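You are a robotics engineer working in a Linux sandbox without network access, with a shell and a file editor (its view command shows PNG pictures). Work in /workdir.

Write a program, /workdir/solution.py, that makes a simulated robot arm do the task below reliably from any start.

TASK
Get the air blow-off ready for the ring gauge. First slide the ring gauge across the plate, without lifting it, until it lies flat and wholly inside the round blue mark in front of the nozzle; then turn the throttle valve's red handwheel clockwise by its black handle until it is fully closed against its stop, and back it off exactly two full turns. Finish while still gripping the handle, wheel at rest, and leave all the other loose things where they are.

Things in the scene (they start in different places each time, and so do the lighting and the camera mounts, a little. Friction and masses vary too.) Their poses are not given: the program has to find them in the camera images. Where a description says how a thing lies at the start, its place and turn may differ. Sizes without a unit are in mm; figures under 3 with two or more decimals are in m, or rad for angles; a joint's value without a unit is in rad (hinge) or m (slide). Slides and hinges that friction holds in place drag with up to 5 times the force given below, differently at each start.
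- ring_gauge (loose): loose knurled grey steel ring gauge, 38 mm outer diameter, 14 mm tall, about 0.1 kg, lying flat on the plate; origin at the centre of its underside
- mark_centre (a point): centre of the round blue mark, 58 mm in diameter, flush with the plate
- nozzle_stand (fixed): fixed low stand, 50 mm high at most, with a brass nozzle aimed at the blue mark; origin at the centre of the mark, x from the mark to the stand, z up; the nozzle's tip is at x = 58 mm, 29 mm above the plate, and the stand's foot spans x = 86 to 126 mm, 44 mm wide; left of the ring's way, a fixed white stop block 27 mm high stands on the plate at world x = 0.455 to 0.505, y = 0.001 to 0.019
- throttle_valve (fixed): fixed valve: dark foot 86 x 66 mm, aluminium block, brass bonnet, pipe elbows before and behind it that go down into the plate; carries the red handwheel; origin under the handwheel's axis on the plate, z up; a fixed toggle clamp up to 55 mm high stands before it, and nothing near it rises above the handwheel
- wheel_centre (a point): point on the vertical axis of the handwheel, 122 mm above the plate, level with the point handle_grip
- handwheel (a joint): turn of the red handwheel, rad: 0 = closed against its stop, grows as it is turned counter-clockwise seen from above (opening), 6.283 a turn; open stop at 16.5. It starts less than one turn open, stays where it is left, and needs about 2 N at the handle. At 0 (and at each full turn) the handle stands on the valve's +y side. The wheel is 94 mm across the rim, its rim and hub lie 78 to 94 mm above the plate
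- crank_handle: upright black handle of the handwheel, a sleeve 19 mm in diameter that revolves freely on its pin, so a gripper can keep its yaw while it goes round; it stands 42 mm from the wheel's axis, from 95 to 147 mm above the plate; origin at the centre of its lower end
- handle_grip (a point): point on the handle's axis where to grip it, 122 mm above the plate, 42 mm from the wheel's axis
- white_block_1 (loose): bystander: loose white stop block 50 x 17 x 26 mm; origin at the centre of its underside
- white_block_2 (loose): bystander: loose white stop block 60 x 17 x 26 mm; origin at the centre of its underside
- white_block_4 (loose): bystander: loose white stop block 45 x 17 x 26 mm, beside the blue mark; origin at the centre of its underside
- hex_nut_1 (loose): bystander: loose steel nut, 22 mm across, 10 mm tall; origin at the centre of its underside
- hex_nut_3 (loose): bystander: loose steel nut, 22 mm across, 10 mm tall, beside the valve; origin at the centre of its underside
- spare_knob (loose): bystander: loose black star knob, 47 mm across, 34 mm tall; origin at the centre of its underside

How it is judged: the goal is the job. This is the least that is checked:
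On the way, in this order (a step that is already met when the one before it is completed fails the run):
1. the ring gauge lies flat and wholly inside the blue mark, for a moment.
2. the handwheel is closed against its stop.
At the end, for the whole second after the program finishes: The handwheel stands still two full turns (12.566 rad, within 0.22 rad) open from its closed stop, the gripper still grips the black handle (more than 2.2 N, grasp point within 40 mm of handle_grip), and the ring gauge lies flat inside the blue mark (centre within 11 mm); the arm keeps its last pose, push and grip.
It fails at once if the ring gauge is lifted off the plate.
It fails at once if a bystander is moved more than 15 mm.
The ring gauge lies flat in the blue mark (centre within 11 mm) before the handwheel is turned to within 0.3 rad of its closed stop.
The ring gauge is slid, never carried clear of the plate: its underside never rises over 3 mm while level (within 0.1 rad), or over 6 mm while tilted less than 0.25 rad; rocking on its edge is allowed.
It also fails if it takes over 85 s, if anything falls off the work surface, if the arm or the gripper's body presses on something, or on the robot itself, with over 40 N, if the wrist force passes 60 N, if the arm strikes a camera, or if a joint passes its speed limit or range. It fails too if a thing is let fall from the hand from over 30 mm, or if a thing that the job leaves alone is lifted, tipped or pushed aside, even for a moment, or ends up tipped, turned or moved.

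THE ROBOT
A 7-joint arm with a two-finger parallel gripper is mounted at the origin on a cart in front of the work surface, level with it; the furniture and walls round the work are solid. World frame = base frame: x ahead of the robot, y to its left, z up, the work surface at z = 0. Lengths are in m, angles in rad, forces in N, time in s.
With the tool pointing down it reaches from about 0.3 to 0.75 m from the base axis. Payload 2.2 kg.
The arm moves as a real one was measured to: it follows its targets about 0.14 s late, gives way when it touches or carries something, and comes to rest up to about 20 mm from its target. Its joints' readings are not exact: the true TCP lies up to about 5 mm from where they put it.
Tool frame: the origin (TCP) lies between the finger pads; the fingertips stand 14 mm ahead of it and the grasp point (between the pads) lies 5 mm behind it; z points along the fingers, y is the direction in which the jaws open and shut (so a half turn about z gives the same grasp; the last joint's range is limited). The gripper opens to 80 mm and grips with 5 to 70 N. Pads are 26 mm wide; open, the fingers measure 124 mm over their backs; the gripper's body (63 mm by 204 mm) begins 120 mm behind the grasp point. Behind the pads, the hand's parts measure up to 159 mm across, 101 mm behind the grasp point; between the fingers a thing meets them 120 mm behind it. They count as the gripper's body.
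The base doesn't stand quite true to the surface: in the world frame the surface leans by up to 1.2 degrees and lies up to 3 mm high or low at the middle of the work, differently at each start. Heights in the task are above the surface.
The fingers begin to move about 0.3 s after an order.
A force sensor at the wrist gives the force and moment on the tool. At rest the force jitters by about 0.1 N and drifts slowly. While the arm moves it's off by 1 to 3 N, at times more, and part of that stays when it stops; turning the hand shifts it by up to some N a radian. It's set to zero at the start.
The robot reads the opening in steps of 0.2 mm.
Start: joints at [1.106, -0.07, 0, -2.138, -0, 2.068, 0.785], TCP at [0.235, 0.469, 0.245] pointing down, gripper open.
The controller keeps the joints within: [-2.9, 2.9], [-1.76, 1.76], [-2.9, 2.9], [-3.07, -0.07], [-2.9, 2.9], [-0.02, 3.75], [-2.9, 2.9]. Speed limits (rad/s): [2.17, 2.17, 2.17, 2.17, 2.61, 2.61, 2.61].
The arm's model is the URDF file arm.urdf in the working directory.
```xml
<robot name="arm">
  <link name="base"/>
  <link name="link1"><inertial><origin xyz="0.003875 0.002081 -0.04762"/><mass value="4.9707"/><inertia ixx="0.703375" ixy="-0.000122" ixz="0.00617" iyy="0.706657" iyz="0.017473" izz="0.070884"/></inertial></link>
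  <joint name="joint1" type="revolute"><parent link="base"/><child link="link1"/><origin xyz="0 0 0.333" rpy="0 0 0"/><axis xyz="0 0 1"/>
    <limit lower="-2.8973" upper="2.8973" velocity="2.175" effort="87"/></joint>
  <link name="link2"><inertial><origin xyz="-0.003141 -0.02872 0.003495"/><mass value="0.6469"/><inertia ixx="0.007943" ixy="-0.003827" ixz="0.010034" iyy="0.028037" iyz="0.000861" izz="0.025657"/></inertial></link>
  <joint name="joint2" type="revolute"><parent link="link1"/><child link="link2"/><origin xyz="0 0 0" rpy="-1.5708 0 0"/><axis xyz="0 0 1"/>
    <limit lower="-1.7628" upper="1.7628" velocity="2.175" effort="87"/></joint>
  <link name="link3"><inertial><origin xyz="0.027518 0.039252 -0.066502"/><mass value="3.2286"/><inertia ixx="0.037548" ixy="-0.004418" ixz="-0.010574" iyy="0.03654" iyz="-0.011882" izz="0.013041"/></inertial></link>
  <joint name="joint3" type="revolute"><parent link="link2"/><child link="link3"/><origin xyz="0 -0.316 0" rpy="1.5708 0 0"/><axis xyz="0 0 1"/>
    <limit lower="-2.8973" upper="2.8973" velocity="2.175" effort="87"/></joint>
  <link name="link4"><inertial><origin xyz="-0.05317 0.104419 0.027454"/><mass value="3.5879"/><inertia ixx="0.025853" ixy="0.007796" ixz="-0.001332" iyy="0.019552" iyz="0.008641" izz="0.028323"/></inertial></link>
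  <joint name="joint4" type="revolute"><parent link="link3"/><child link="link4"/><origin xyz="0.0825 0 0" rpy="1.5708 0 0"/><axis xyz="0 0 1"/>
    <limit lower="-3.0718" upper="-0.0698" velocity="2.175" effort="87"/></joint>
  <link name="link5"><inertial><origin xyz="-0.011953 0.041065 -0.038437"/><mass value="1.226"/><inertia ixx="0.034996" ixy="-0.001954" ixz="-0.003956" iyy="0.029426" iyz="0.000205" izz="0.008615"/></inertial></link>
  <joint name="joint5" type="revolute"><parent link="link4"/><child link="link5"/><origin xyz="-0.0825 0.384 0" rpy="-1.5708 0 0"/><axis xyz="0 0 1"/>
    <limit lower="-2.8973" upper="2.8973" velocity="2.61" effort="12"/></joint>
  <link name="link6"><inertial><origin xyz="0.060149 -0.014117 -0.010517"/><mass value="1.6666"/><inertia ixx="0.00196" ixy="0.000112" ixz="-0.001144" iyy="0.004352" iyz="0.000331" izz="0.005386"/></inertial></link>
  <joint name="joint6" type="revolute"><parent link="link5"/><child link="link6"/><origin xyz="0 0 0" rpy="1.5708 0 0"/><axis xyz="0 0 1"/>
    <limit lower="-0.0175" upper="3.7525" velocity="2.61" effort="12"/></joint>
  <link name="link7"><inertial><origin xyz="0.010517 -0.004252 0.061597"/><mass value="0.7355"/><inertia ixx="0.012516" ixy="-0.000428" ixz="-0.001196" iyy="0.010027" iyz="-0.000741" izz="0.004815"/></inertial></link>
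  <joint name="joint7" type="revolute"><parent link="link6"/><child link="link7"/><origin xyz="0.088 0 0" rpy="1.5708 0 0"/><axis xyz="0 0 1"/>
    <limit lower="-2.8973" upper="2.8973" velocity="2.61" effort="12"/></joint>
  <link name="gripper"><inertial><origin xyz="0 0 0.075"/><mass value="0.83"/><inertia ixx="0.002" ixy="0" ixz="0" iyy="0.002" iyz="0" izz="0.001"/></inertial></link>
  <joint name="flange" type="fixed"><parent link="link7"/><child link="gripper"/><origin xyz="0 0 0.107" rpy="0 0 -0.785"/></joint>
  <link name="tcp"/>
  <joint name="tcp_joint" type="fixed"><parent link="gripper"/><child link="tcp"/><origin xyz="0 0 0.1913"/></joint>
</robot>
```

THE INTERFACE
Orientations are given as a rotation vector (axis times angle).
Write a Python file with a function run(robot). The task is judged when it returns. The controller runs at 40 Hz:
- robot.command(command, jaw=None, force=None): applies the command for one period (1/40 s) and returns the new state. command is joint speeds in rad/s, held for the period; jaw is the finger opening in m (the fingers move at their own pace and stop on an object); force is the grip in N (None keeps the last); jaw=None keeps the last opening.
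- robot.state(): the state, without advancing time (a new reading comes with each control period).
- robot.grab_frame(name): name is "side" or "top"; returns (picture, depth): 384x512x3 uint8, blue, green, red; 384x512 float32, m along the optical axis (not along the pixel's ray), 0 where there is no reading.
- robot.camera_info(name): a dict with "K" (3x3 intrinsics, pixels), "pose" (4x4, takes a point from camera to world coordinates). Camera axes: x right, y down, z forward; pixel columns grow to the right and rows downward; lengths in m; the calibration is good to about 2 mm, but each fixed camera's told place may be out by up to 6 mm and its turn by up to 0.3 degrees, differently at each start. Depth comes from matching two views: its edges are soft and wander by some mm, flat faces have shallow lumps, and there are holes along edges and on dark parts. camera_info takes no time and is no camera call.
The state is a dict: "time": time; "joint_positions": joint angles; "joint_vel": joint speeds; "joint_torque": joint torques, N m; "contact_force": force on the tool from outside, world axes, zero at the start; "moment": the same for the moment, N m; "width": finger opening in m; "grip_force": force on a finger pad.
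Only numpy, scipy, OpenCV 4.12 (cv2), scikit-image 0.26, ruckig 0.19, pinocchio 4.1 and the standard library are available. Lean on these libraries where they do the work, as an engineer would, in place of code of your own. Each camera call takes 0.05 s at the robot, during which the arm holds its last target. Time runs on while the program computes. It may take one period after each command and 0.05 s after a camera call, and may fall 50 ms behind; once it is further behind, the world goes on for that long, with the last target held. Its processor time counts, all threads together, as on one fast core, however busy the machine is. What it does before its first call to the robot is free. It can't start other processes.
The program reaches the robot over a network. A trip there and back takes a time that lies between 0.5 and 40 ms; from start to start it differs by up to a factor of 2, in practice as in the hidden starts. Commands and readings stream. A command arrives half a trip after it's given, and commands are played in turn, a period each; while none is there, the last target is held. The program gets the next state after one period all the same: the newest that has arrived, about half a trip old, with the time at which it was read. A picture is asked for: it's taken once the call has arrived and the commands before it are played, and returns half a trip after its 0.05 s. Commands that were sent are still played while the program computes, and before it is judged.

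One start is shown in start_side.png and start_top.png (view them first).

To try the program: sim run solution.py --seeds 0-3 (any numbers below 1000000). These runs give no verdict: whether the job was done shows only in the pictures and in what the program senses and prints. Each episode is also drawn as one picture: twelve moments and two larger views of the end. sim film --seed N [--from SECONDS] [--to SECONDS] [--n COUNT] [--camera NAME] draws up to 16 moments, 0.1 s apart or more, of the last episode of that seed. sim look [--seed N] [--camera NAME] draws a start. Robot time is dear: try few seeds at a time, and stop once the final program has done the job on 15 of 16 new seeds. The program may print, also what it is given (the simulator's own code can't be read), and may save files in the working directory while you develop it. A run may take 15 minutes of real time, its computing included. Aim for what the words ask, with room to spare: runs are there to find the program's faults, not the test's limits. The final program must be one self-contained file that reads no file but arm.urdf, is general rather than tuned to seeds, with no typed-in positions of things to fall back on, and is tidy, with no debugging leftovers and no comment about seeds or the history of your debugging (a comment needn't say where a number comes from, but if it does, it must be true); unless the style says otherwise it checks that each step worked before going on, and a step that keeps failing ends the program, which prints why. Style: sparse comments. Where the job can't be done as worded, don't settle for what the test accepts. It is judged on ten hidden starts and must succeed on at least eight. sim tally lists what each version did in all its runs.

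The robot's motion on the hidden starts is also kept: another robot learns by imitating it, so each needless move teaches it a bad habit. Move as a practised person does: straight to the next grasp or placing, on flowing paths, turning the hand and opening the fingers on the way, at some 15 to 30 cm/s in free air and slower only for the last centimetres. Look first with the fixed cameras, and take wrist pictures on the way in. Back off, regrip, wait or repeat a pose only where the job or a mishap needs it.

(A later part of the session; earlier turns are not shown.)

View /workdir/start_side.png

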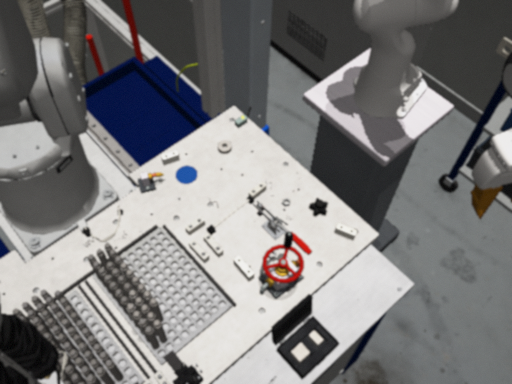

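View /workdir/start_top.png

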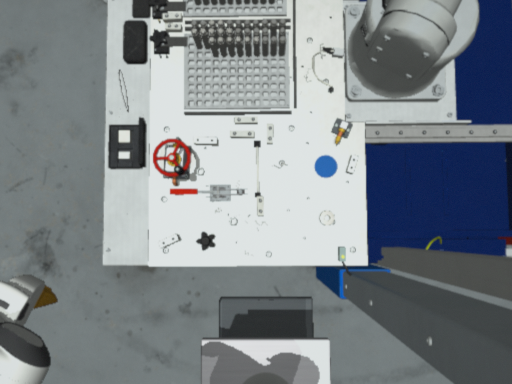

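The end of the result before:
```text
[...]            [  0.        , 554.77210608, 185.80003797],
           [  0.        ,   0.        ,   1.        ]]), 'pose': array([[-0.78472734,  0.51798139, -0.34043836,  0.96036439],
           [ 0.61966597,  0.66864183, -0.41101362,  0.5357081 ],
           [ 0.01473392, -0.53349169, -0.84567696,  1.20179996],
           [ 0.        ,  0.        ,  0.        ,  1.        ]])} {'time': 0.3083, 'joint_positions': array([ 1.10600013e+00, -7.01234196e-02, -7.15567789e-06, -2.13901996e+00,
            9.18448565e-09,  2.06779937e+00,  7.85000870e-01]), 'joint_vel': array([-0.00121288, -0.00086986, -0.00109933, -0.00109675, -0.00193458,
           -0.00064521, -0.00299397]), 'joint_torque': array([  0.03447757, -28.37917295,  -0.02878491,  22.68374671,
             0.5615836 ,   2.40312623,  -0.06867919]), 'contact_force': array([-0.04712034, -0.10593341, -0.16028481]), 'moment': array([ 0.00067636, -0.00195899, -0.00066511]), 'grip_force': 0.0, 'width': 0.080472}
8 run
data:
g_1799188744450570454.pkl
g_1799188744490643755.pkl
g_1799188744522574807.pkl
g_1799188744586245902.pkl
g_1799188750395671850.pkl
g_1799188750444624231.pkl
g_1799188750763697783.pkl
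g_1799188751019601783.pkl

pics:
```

```bash
cd /workdir; cat > ortho.py <<'E'
import numpy as np,cv2,pickle,glob
def ortho(img,info,z=0,res=0.001,x=(0.25,0.75),y=(-0.3,0.35),interp=cv2.INTER_CUBIC):
    X,Y=np.meshgrid(np.arange(x[1],x[0],-res),np.arange(y[1],y[0],-res),indexing='ij')
    P=np.stack([X,Y,X*0+z],-1); T=info['pose']
    c=(P-T[:3,3])@T[:3,:3]; u=c@info['K'].T; u=u[...,:2]/u[...,2:]
    return cv2.remap(img,u[...,0].astype('f'),u[...,1].astype('f'),interp)
def cloud(d,info):
    v,u=np.indices(d.shape); r=np.stack([u,v,u*0+1],-1)@np.linalg.inv(info['K']).T
    return (r*d[...,None])@info['pose'][:3,:3].T+info['pose'][:3,3]
if __name__=='__main__':
    D=[pickle.load(open(f,'rb')) for f in sorted(glob.glob('data/g_*'))]
    ims=[ortho(d['top']['frames'][0][0],d['top']['info'],x=(.27,.67),y=(-.25,.32)) for d in D]
    ims.append(ims[0]*0)
    cv2.imwrite('pics/o.png',np.vstack([np.hstack(ims[i:i+3]) for i in (0,3,6)]))
    d=D[0]; rows=[]
    for n,sl in (('top',np.s_[100:270,140:380]),('side',np.s_[130:300,125:365])):
        im,dp=d[n]['frames'][0]; z=cloud(dp,d[n]['info'])[...,2]
        h=cv2.applyColorMap((np.sqrt(np.clip((z+.01)/.17,0,1))*255).astype('u1'),cv2.COLORMAP_TURBO); h[dp==0]=0
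        rows.append(cv2.resize(np.hstack([im[sl],h[sl]]),None,fx=4,fy=4,interpolation=cv2.INTER_NEAREST))
    cv2.imwrite('pics/d.png',np.vstack(rows))
E
python3 ortho.py
```

View /workdir/pics/o.png

View /workdir/pics/d.png

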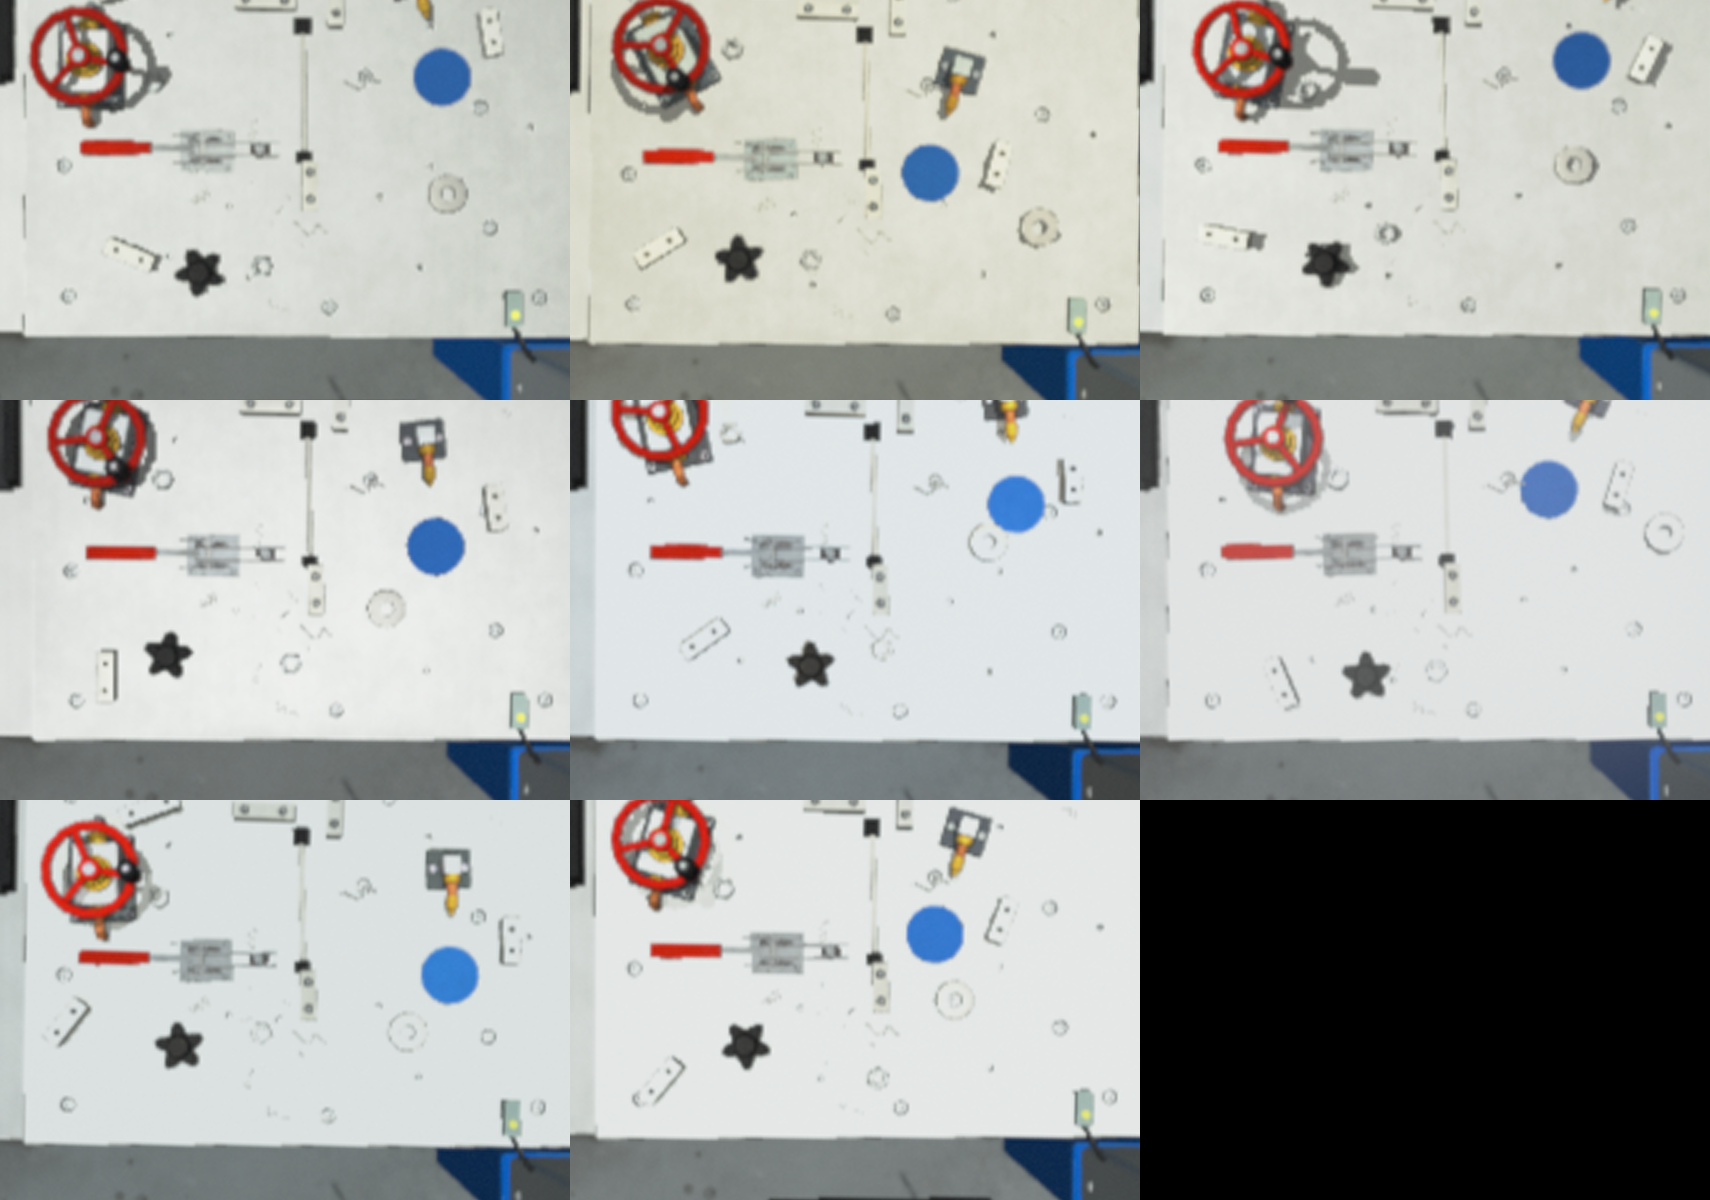

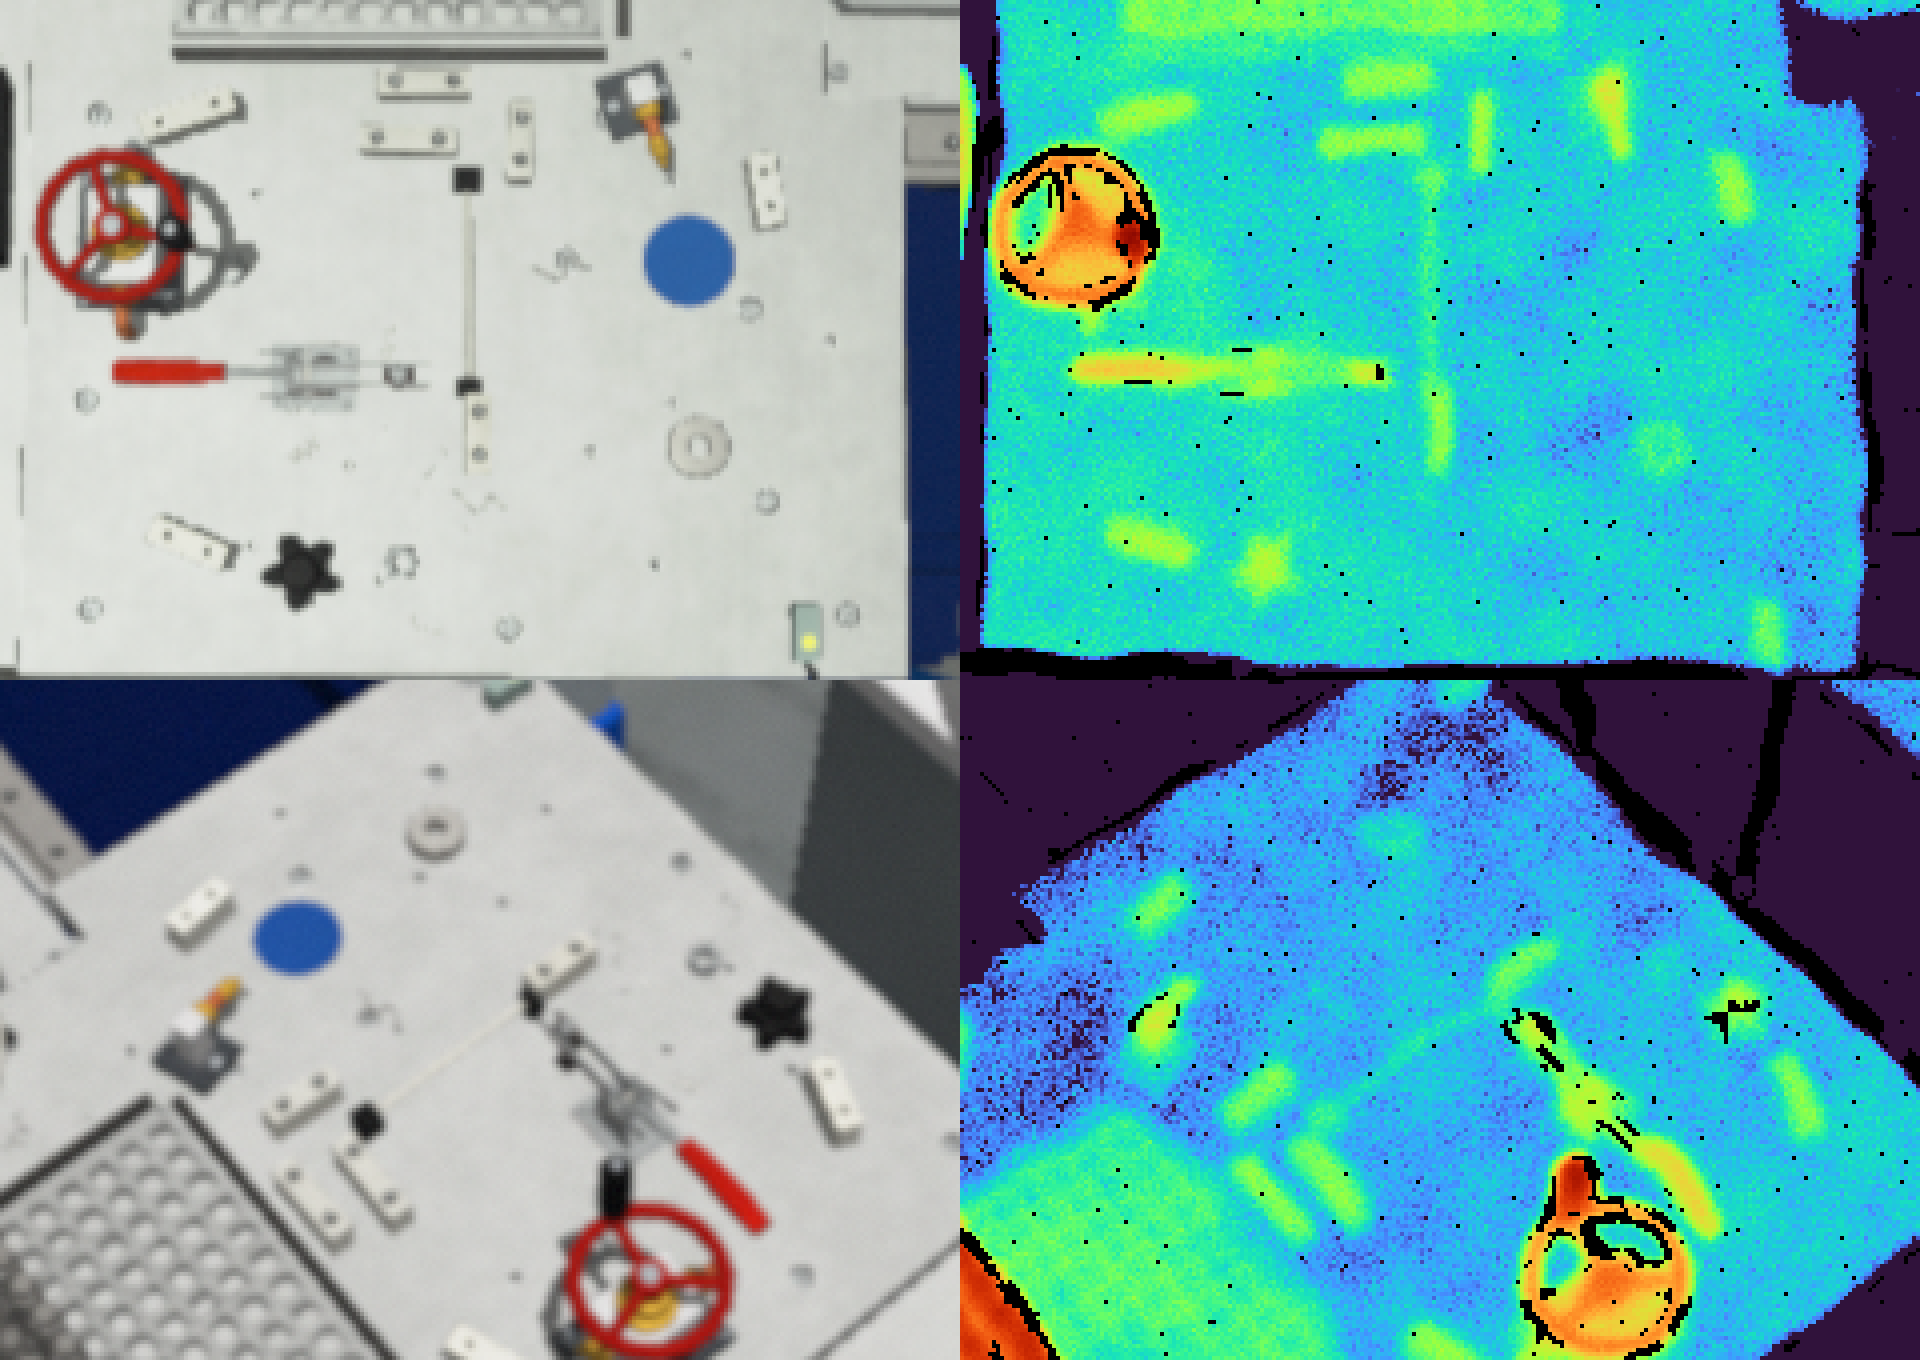

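```bash
cd /workdir; cat > t1.py <<'E'
from ortho import *
from scipy import ndimage as ni
D=[pickle.load(open(f,'rb')) for f in sorted(glob.glob('data/g_*'))]
rows=[]
for d in D:
    row=[]
    for n in ('top','side'):
        info=d[n]['info']; im,dp=d[n]['frames'][0]; dp2=d[n]['frames'][1][1]
        P=cloud(dp,info); m=(dp>0)&(abs(P[...,2])<.03)&(P[...,0]>.35)&(P[...,0]<.68)&(P[...,1]>-.22)&(P[...,1]<.28)
        p=P[m]; A=np.c_[p[:,0]-.5,p[:,1],np.ones(len(p))]; k=np.ones(len(p),bool)
        for t in (.01,.006,.005,.005):
            c=np.linalg.lstsq(A[k],p[k,2],rcond=None)[0]; r=p[:,2]-A@c; k=abs(r)<t
        o=ortho(im,info,0,x=(.35,.7),y=(-.25,.05)).astype(float); b=(o[...,0]-o[...,2]>50)
        l,_=ni.label(b); cs=[(ni.center_of_mass(l==i),(l==i).sum()) for i in range(1,_+1) if 2000<(l==i).sum()<3300 and ni.center_of_mass(l==i)[1]<260]
        print(n,np.round(c*1000,1),'res',round(r[k].std()*1000,2),'frame diff',round(np.std((dp-dp2)[m&(dp2>0)])*1000/1.414,2),[(np.round(a,1),int(s)) for a,s in cs])
        h=P[...,2]-(c[0]*(P[...,0]-.5)+c[1]*P[...,1]+c[2]); w=(dp>0)*1.
        h=ni.gaussian_filter(h*w,.8)/ni.gaussian_filter(w,.8).clip(1e-3)
        H=ortho(h.astype('f'),info,.014,x=(.38,.68),y=(-.25,.05),res=.00125)
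        row+=[ortho(im,info,.014,x=(.38,.68),y=(-.25,.05),res=.00125),cv2.applyColorMap((np.clip((H+.005)/.035,0,1)*255).astype('u1'),cv2.COLORMAP_TURBO)]
    rows.append(np.hstack(row))
cv2.imwrite('pics/o.png',np.vstack([np.hstack(rows[i:i+2]) for i in range(0,8,2)]))
rows=[[ortho(d[n]['frames'][0][0],d[n]['info'],.088,x=(.5,.72),y=(.11,.33)) for d in D] for n in ('top','side')]
cv2.imwrite('pics/d.png',np.vstack([np.hstack(r) for r in rows]))
E
python3 t1.py
```

View /workdir/pics/o.png

View /workdir/pics/d.png

```text
top [ 1.3 13.6  5. ] res 2.56 frame diff 3.46 [(array([106.6, 171.6]), 2520)]
side [ 0.8 13.7 -0.5] res 2.49 frame diff 3.6 [(array([112.8, 166.1]), 2473)]
top [-16.7   4.2  -2.1] res 2.55 frame diff 3.4 [(array([202.6,  89.8]), 2471)]
side [-15.1  -3.    4.7] res 2.52 frame diff 3.67 [(array([199.9,  99.5]), 2421)]
top [ 3.5 14.4  5.1] res 2.57 frame diff 3.45 [(array([ 90. , 171.1]), 2485)]
side [ 7.2 18.7 -5.2] res 2.51 frame diff 3.63 [(array([ 83.5, 161.6]), 2364)]
top [17.   3.   1.3] res 2.57 frame diff 3.4 [(array([176. , 165.1]), 2550)]
side [27.8 -3.  -3.2] res 2.55 frame diff 3.58 [(array([175.5, 160.8]), 2394)]
top [-0.5 16.3  0.3] res 2.56 frame diff 3.45 [(array([133.9, 175.9]), 2634)]
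side [-0.  17.9  1.2] res 2.5 frame diff 3.57 [(array([130.6, 174.9]), 2480)]
top [-10.8   0.5   3.9] res 2.58 frame diff 3.5 [(array([119. , 138.5]), 2543)]
side [-7.9  1.4  7.9] res 2.53 frame diff 3.56 [(array([118.2, 130.8]), 2407)]
top [-12.4  -2.2  -4.3] res 2.57 frame diff 3.41 [(array([204.7, 179.4]), 2663)]
side [-12.2  -0.3  -0.8] res 2.53 frame diff 3.67 [(array([198.7, 184.5]), 2432)]
top [17.3 18.7  2.1] res 2.56 frame diff 3.33 [(array([163.8,  94.4]), 2619)]
side [10.2 16.1  1.1] res 2.53 frame diff 3.65 [(array([166.6,  94.3]), 2495)]
```

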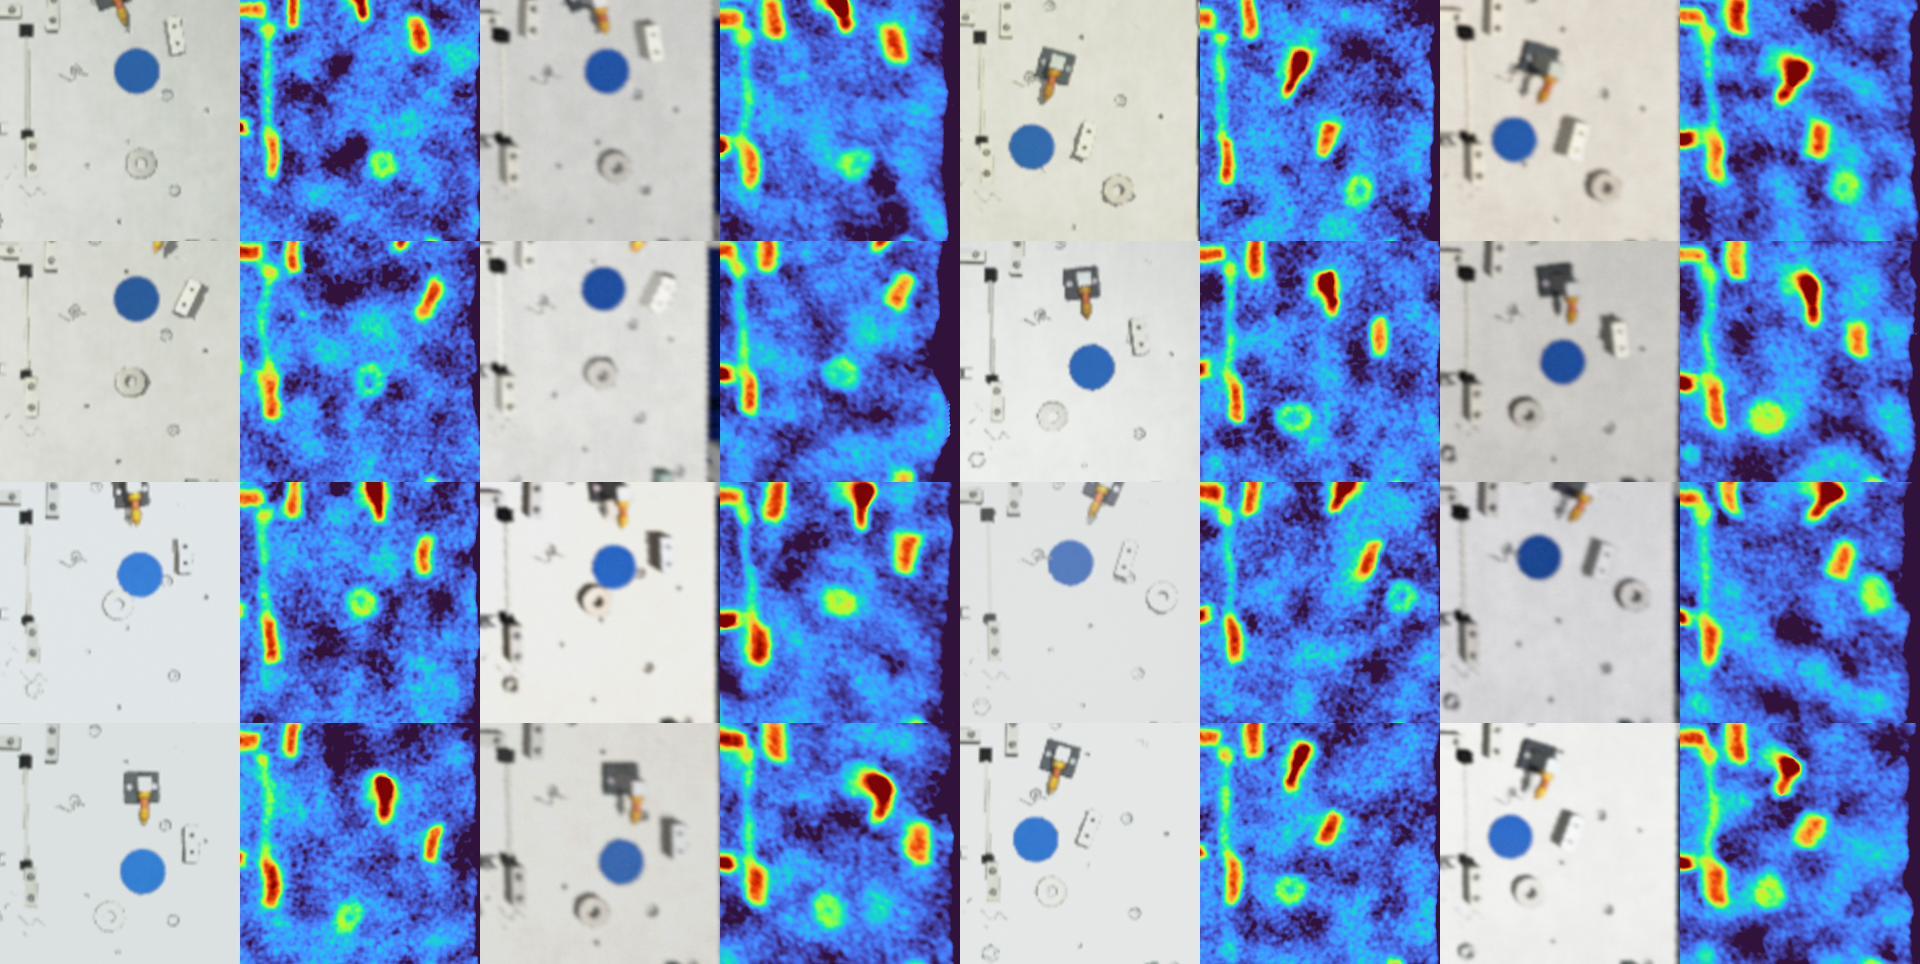

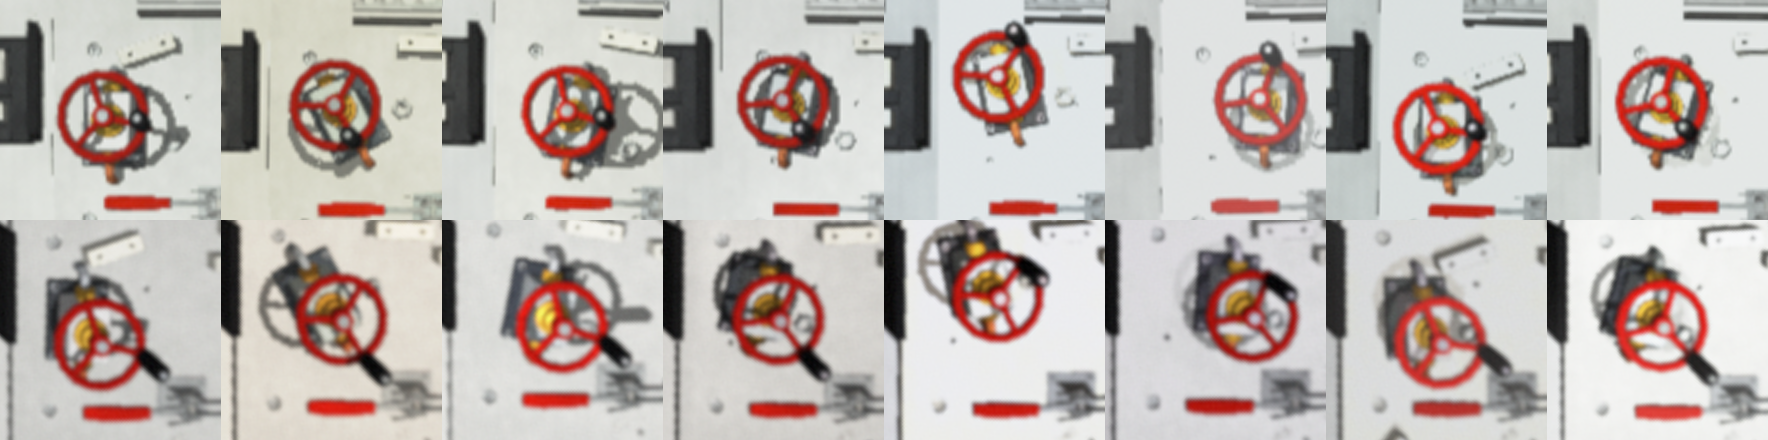

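```bash
cd /workdir; cat > p_head.py <<'E'
"""Slide the ring gauge into the blue mark, close the throttle valve and back it off two turns."""
import cv2
import numpy as np
import pinocchio as pin
from scipy import ndimage
from scipy.interpolate import BPoly
from scipy.optimize import least_squares
from scipy.spatial.transform import Rotation

cv2.setNumThreads(1)

DT = 1 / 40
UP = np.array([0.0, 0.0, 1.0])
RING_R, RING_BORE_R, RING_H, MARK_R = 0.019, 0.008, 0.014, 0.029
RIM_R, RIM_H, CRANK_R, HANDLE_R, HANDLE_TOP = 0.043, 0.086, 0.042, 0.0095, 0.147
TIP, PAD_HALF, FINGER_THICK = 0.014, 0.013, 0.022

# Plan-view grid over the arm's reach: rows run along x, columns along y.
CELL, GRID_ORIGIN, GRID_SHAPE = 0.00125, np.array([0.25, -0.40]), (440, 640)


class Failure(Exception):
    pass


def unit(angle):
    return np.stack([np.cos(angle), np.sin(angle)], -1)


def bearing(v):
    return np.arctan2(v[1], v[0])


def wrap(angle):
    return (angle + np.pi) % (2 * np.pi) - np.pi


E
cat > p_vis.py <<'E'
# ---------------------------------------------------------------- seeing

def cell_xy(index):
    return GRID_ORIGIN + CELL * np.asarray(index)


def sample(grid, xy):
    index = np.moveaxis((xy - GRID_ORIGIN) / CELL, -1, 0)
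    return ndimage.map_coordinates(grid, index, order=1, mode="nearest")


def blur(grid, sigma):
    return cv2.GaussianBlur(grid.astype(np.float32), (0, 0), sigma / CELL)


def radii(half_size, centre=(0, 0)):
    n = round(half_size / CELL)
    x, y = CELL * np.mgrid[-n:n + 1, -n:n + 1]
    return np.hypot(x - centre[0], y - centre[1])


def match(grid, template, floor):
    """Normalised correlation; patches with less contrast than `floor` score low."""
    template = (template - template.mean()) / (template.std() * template.size)
    variance = cv2.blur(grid * grid, template.shape) - cv2.blur(grid, template.shape) ** 2
    return cv2.filter2D(grid, -1, template) / np.sqrt(variance.clip(0) + floor ** 2)


def peak(score):
    index = np.unravel_index(np.argmax(score), score.shape)
    return cell_xy(index), score[index]


class Plate:
    """The plate's surface, z = a x + b y + c."""

    def __init__(self, coef):
        self.coef = np.array(coef)

    def at(self, xy, height=0.0):
        xy = np.asarray(xy)
        foot = np.concatenate([xy, (xy @ self.coef[:2] + self.coef[2])[..., None]], -1)
        return foot + np.multiply.outer(height, self.normal)

    def height(self, points):
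        return points[..., 2] - points[..., :2] @ self.coef[:2] - self.coef[2]

    @property
    def normal(self):
        n = np.append(-self.coef[:2], 1.0)
        return n / np.linalg.norm(n)


class Camera:
    def __init__(self, robot, name):
        info = robot.camera_info(name)
        self.robot, self.name = robot, name
        self.K, self.pose = np.array(info["K"]), np.array(info["pose"])
        self.grab()

    def grab(self):
        picture, self.depth = self.robot.grab_frame(self.name)
        self.picture = picture.astype(np.float32)
        b, g, r = cv2.split(self.picture)
        self.grey = (b + g + r) / 3
        self.blue = ((b - r) / (b + r + 20)).clip(0)
        self.red = ((r - g - 2 * abs(g - b)) / (r + g + 20)).clip(0)

    def cloud(self):
        v, u = np.indices(self.depth.shape)
        rays = np.dstack([u, v, np.ones_like(u)]) @ (self.pose[:3, :3] @ np.linalg.inv(self.K)).T
        return rays * self.depth[..., None] + self.pose[:3, 3]

    def look_up(self, image, points):
        p = (points - self.pose[:3, 3]) @ self.pose[:3, :3] @ self.K.T
        return ndimage.map_coordinates(image, [p[..., 1] / p[..., 2], p[..., 0] / p[..., 2]], order=1)

    def plan_view(self, image, plate, height):
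        """The image resampled onto the grid, true for things at `height` above the plate."""
        o, row, col = plate.at(cell_xy([(0, 0), (1, 0), (0, 1)]), height)
        warp = self.K @ self.pose[:3, :3].T @ np.c_[col - o, row - o, o - self.pose[:3, 3]]
        return cv2.warpPerspective(image, warp, GRID_SHAPE[::-1], borderMode=cv2.BORDER_REPLICATE,
                                   flags=cv2.INTER_LINEAR | cv2.WARP_INVERSE_MAP)

    def heights(self, plate):
        valid = (self.depth > 0).astype(np.float32)
        height = plate.height(self.cloud()).clip(-0.03).astype(np.float32)
        return cv2.GaussianBlur(height * valid, (0, 0), 0.8) / cv2.GaussianBlur(valid, (0, 0), 0.8).clip(1e-4)

    def fit_plate(self, middle):
        points = self.cloud()[self.depth > 0]
        points = points[(abs(points[:, 2]) < 0.03) & (np.linalg.norm(points[:, :2] - middle, axis=1) < 0.28)]
        design = np.c_[points[:, :2], np.ones(len(points))]
        residual = points[:, 2] - np.median(points[:, 2])
        for band in (0.012, 0.008, 0.006, 0.006, 0.006, 0.006):
            keep = abs(residual) < band
            coef = np.linalg.lstsq(design[keep], points[keep, 2], rcond=None)[0]
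            residual = points[:, 2] - design @ coef
        return Plate(coef)

    def level(self, seen, plate, middle):
        """Correct the pose so that the surface this camera sees coincides with `plate`."""
        turn = Rotation.from_rotvec(np.cross(seen.normal, plate.normal)).as_matrix()
        self.pose[:3, 3] = turn @ (self.pose[:3, 3] - seen.at(middle)) + plate.at(middle)
        self.pose[:3, :3] = turn @ self.pose[:3, :3]


def find_mark(camera, plate):
    blue = camera.plan_view(camera.blue, plate, 0.0)
    centre, score = peak(match(blue, blur(radii(0.04) < MARK_R, 0.002), 0.03))
    if score < 0.7:
        raise Failure(f"the {camera.name} camera does not show the blue mark")
    rays, steps = unit(np.linspace(0, 2 * np.pi, 72, endpoint=False)), np.arange(0, 0.04, 0.0002)
    profile = sample(blue, centre + rays[:, None] * steps[:, None])
    inside = profile > np.median(profile[:, steps < MARK_R]) / 2
    edge = centre + rays * inside.sum(1)[:, None] * steps[1]
    fit = least_squares(lambda c: np.linalg.norm(edge - c[:2], axis=1) - c[2], [*centre, MARK_R],
                        loss="cauchy", f_scale=0.0007)
    return fit.x[:2]


def find_wheel(camera, plate):
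    red = camera.plan_view(camera.red, plate, RIM_H)
    centre, score = peak(match(red, blur(abs(radii(0.055) - RIM_R) < 0.004, 0.002), 0.03))
    if score < 0.5:
        raise Failure(f"the {camera.name} camera does not show the handwheel")
    return centre


def find_handle(cameras, plate, centres):
    """Bearing of the handle from the wheel's axis: a dark, tall column at the end of a spoke."""
    angles = np.radians(np.arange(360))
    column_score, spoke_score = np.zeros(360), np.zeros(360)
    for camera, centre in zip(cameras, centres):
        column = plate.at(centre + CRANK_R * unit(angles)[:, None], np.linspace(0.1, 0.14, 9))
        dark = 1 - (camera.look_up(camera.picture.max(2), column) / 140).clip(0, 1)
        tall = ((camera.look_up(camera.heights(plate), column) - RIM_H) / 0.03).clip(0, 1)
        column_score += ndimage.gaussian_filter1d((dark + tall).mean(1), 7, mode="wrap") / 4
        spokes = plate.at(centre + unit(angles)[:, None] * np.linspace(0.016, 0.032, 9)[:, None], RIM_H)
        spoke_score += np.tile(camera.look_up(camera.red, spokes).mean(1).reshape(3, 120).sum(0), 3)
    if column_score.max() < 0.3:
        raise Failure("the cameras do not show the handwheel's handle")
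    near = abs(wrap(angles - angles[column_score.argmax()])) < 0.3
    return angles[np.argmax(ndimage.gaussian_filter1d(spoke_score, 4, mode="wrap") * near)]


def ring_outline_score(camera, plate, around):
    """Match the picture with the ring's edges and visible walls, which look darker than its top."""
    sight = camera.pose[:3, 3] - plate.at(around)
    top, foot = radii(0.032), radii(0.032, RING_H * sight[:2] / sight[2])
    walls = ((foot < RING_R) & (top > RING_R)) | ((top < RING_BORE_R) & (foot > RING_BORE_R))
    edges = (abs(top - RING_R) < 0.001) | (abs(top - RING_BORE_R) < 0.001)
    # The blue channel hides most of the mark's own edge.
    picture = camera.plan_view(camera.picture[..., 0], plate, RING_H)
    dark = cv2.morphologyEx(picture, cv2.MORPH_BLACKHAT, (radii(0.011) <= 0.011).astype(np.uint8))
    return match(np.sqrt(dark + 2), blur(np.maximum(walls, 0.6 * edges), 0.002), 0.3)


def find_ring(cameras, plate, relief, mark):
    r = radii(0.03)
    disc = (r < RING_R - 0.003).astype(np.float32)
    height = cv2.filter2D(relief, -1, disc / disc.sum())
    scores = [ring_outline_score(camera, plate, mark) for camera in cameras]
    scores.append(match(relief, blur((r < RING_R) & (r > 0.005), 0.004), 0.002))
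    centre, score = peak(np.mean(scores, 0) * (abs(height - 0.012) < 0.008))
    if score < 0.4:
        raise Failure("the cameras do not show the ring gauge")
    return centre


class Scene:
    """Where things are, from both cameras registered to each other on the plate and the mark."""

    def __init__(self, robot):
        self.top, self.side = cameras = [Camera(robot, name) for name in ("top", "side")]
        nominal = Plate(np.zeros(3))
        middle = (find_mark(self.top, nominal) + find_wheel(self.top, nominal)) / 2
        seen = [camera.fit_plate(middle) for camera in cameras]
        self.plate = plate = Plate(np.mean([s.coef for s in seen], 0))
        for camera, own in zip(cameras, seen):
            camera.level(own, plate, middle)

        wheels = [find_wheel(camera, plate) for camera in cameras]
        self.wheel = np.mean(wheels, 0)
        self.handle_angle = find_handle(cameras, plate, wheels)

        marks = [find_mark(camera, plate) for camera in cameras]
        self.mark = np.mean(marks, 0)
        for camera, own in zip(cameras, marks):
            camera.pose[:2, 3] += self.mark - own
        self.reliefs = [camera.plan_view(camera.heights(plate), plate, RING_H) for camera in cameras]
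        self.ring = find_ring(cameras, plate, np.mean(self.reliefs, 0), self.mark)


E
cat > t2.py <<'E'
import pickle,glob,time,sys
exec(open('p_head.py').read()+open('p_vis.py').read())
class R:
    def __init__(s,d,k=0): s.d=d;s.k=k
    def camera_info(s,n): return s.d[n]['info']
    def grab_frame(s,n): return s.d[n]['frames'][s.k]
_peak=peak
def peak(s):
    c,v=_peak(s); s2=s.copy(); i=((c-GRID_ORIGIN)/CELL).astype(int); s2[max(i[0]-16,0):i[0]+16,max(i[1]-16,0):i[1]+16]=0
    print('%.2f/%.2f'%(v,s2.max()),end=' '); return c,v
if __name__=='__main__':
  cols=[]
  for f in sorted(glob.glob('data/g_*')):
    d=pickle.load(open(f,'rb')); t=time.process_time(); S=Scene(R(d)); print('t %.2f'%(time.process_time()-t),S.ring.round(4),S.mark.round(4),S.wheel.round(4),round(S.handle_angle,2),(S.plate.coef[:2]*1e3).round(1),S.plate.at([.5,0])[2].round(4))
    col=[]
    for xy,h,r,n in ((S.ring,RING_H,RING_R,30),(S.wheel+CRANK_R*unit(S.handle_angle),.147,HANDLE_R,40)):
      for c in (S.top,S.side):
        o=c.plan_view(c.picture,S.plate,h); i=(xy-GRID_ORIGIN)/CELL
        p=cv2.resize(cv2.getRectSubPix(o,(2*n,2*n),(i[1],i[0])),(240,240),interpolation=cv2.INTER_CUBIC).clip(0,255).astype('u1')
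        for a in np.arange(0,6.28,.3): cv2.circle(p,tuple(np.round(119.5+unit(a)*r/CELL*120/n).astype(int).tolist()),1,(0,200,0),-1)
        col.append(p)
    cols.append(np.vstack(col))
  cv2.imwrite('pics/o.png',np.hstack(cols))
  P=np.vstack([c.cloud()[c.depth>0] for c in (S.top,S.side)]); P=P[(P[:,2]>.1)&(P[:,2]<.9)&(P[:,1]<-.15)]
  for x in np.arange(.15,.85,.05):
    m=(P[:,0]>x)&(P[:,0]<x+.05)
    if m.any(): print(round(x,2),P[m][P[m,1].argmax()].round(3))
E
python3 t2.py
```

View /workdir/pics/o.png

```text
0.97/0.73 0.75/0.30 0.72/0.30 0.75/0.29 0.97/0.73 0.96/0.54 0.80/0.54 t 0.39 [ 0.4738 -0.1238] [ 0.5897 -0.1193] [0.5988 0.2294] 4.5 [-3.3 11.8] 0.0022
0.97/0.72 0.67/0.30 0.69/0.30 0.68/0.30 0.97/0.72 0.94/0.53 0.85/0.51 t 0.38 [ 0.445 -0.15 ] [ 0.4999 -0.0433] [0.6169 0.2131] 3.65 [-14.3  -2. ] 0.0014
0.97/0.74 0.74/0.30 0.71/0.30 0.74/0.30 0.97/0.73 0.95/0.54 0.74/0.51 t 0.33 [ 0.5075 -0.11  ] [ 0.6121 -0.1178] [0.6106 0.2081] 4.42 [ 7.  15.3] -0.0001
0.97/0.72 0.73/0.31 0.72/0.31 0.75/0.30 0.97/0.72 0.95/0.53 0.78/0.53 t 0.32 [ 0.4612 -0.065 ] [ 0.5237 -0.1135] [0.6213 0.2119] 3.75 [23.8  0.4] -0.0012
0.98/0.69 0.69/0.31 0.67/0.31 0.65/0.32 0.98/0.69 0.95/0.53 0.84/0.55 t 0.34 [ 0.5288 -0.0975] [ 0.5678 -0.1256] [0.6438 0.2181] 5.69 [ 1.3 16.9] 0.0006
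0.97/0.59 0.70/0.30 0.70/0.29 0.67/0.30 0.97/0.59 0.94/0.53 0.87/0.52 t 0.34 [ 0.5375 -0.195 ] [ 0.5824 -0.0825] [0.6225 0.18  ] 5.9 [-10.2   0.2] 0.0059
0.98/0.71 0.71/0.30 0.73/0.30 0.72/0.29 0.98/0.72 0.96/0.49 0.81/0.53 t 0.34 [ 0.4412 -0.0888] [ 0.4982 -0.1323] [0.5931 0.2169] 4.57 [-11.1  -1.4] -0.0027
0.98/0.70 0.76/0.30 0.73/0.30 0.75/0.29 0.98/0.70 0.96/0.53 0.85/0.55 t 0.34 [ 0.47   -0.0625] [ 0.5349 -0.044 ] [0.6169 0.2169] 3.89 [13.2 15.7] 0.0015
0.15 [ 0.196 -0.259  0.304]
0.2 [ 0.249 -0.215  0.23 ]
0.25 [ 0.281 -0.206  0.154]
0.3 [ 0.303 -0.207  0.142]
0.35 [ 0.374 -0.303  0.155]
0.6 [ 0.648 -0.547  0.216]
0.65 [ 0.699 -0.373  0.37 ]
0.7 [ 0.749 -0.241  0.423]
0.75 [ 0.777 -0.213  0.411]
0.8 [ 0.828 -0.15   0.616]
```

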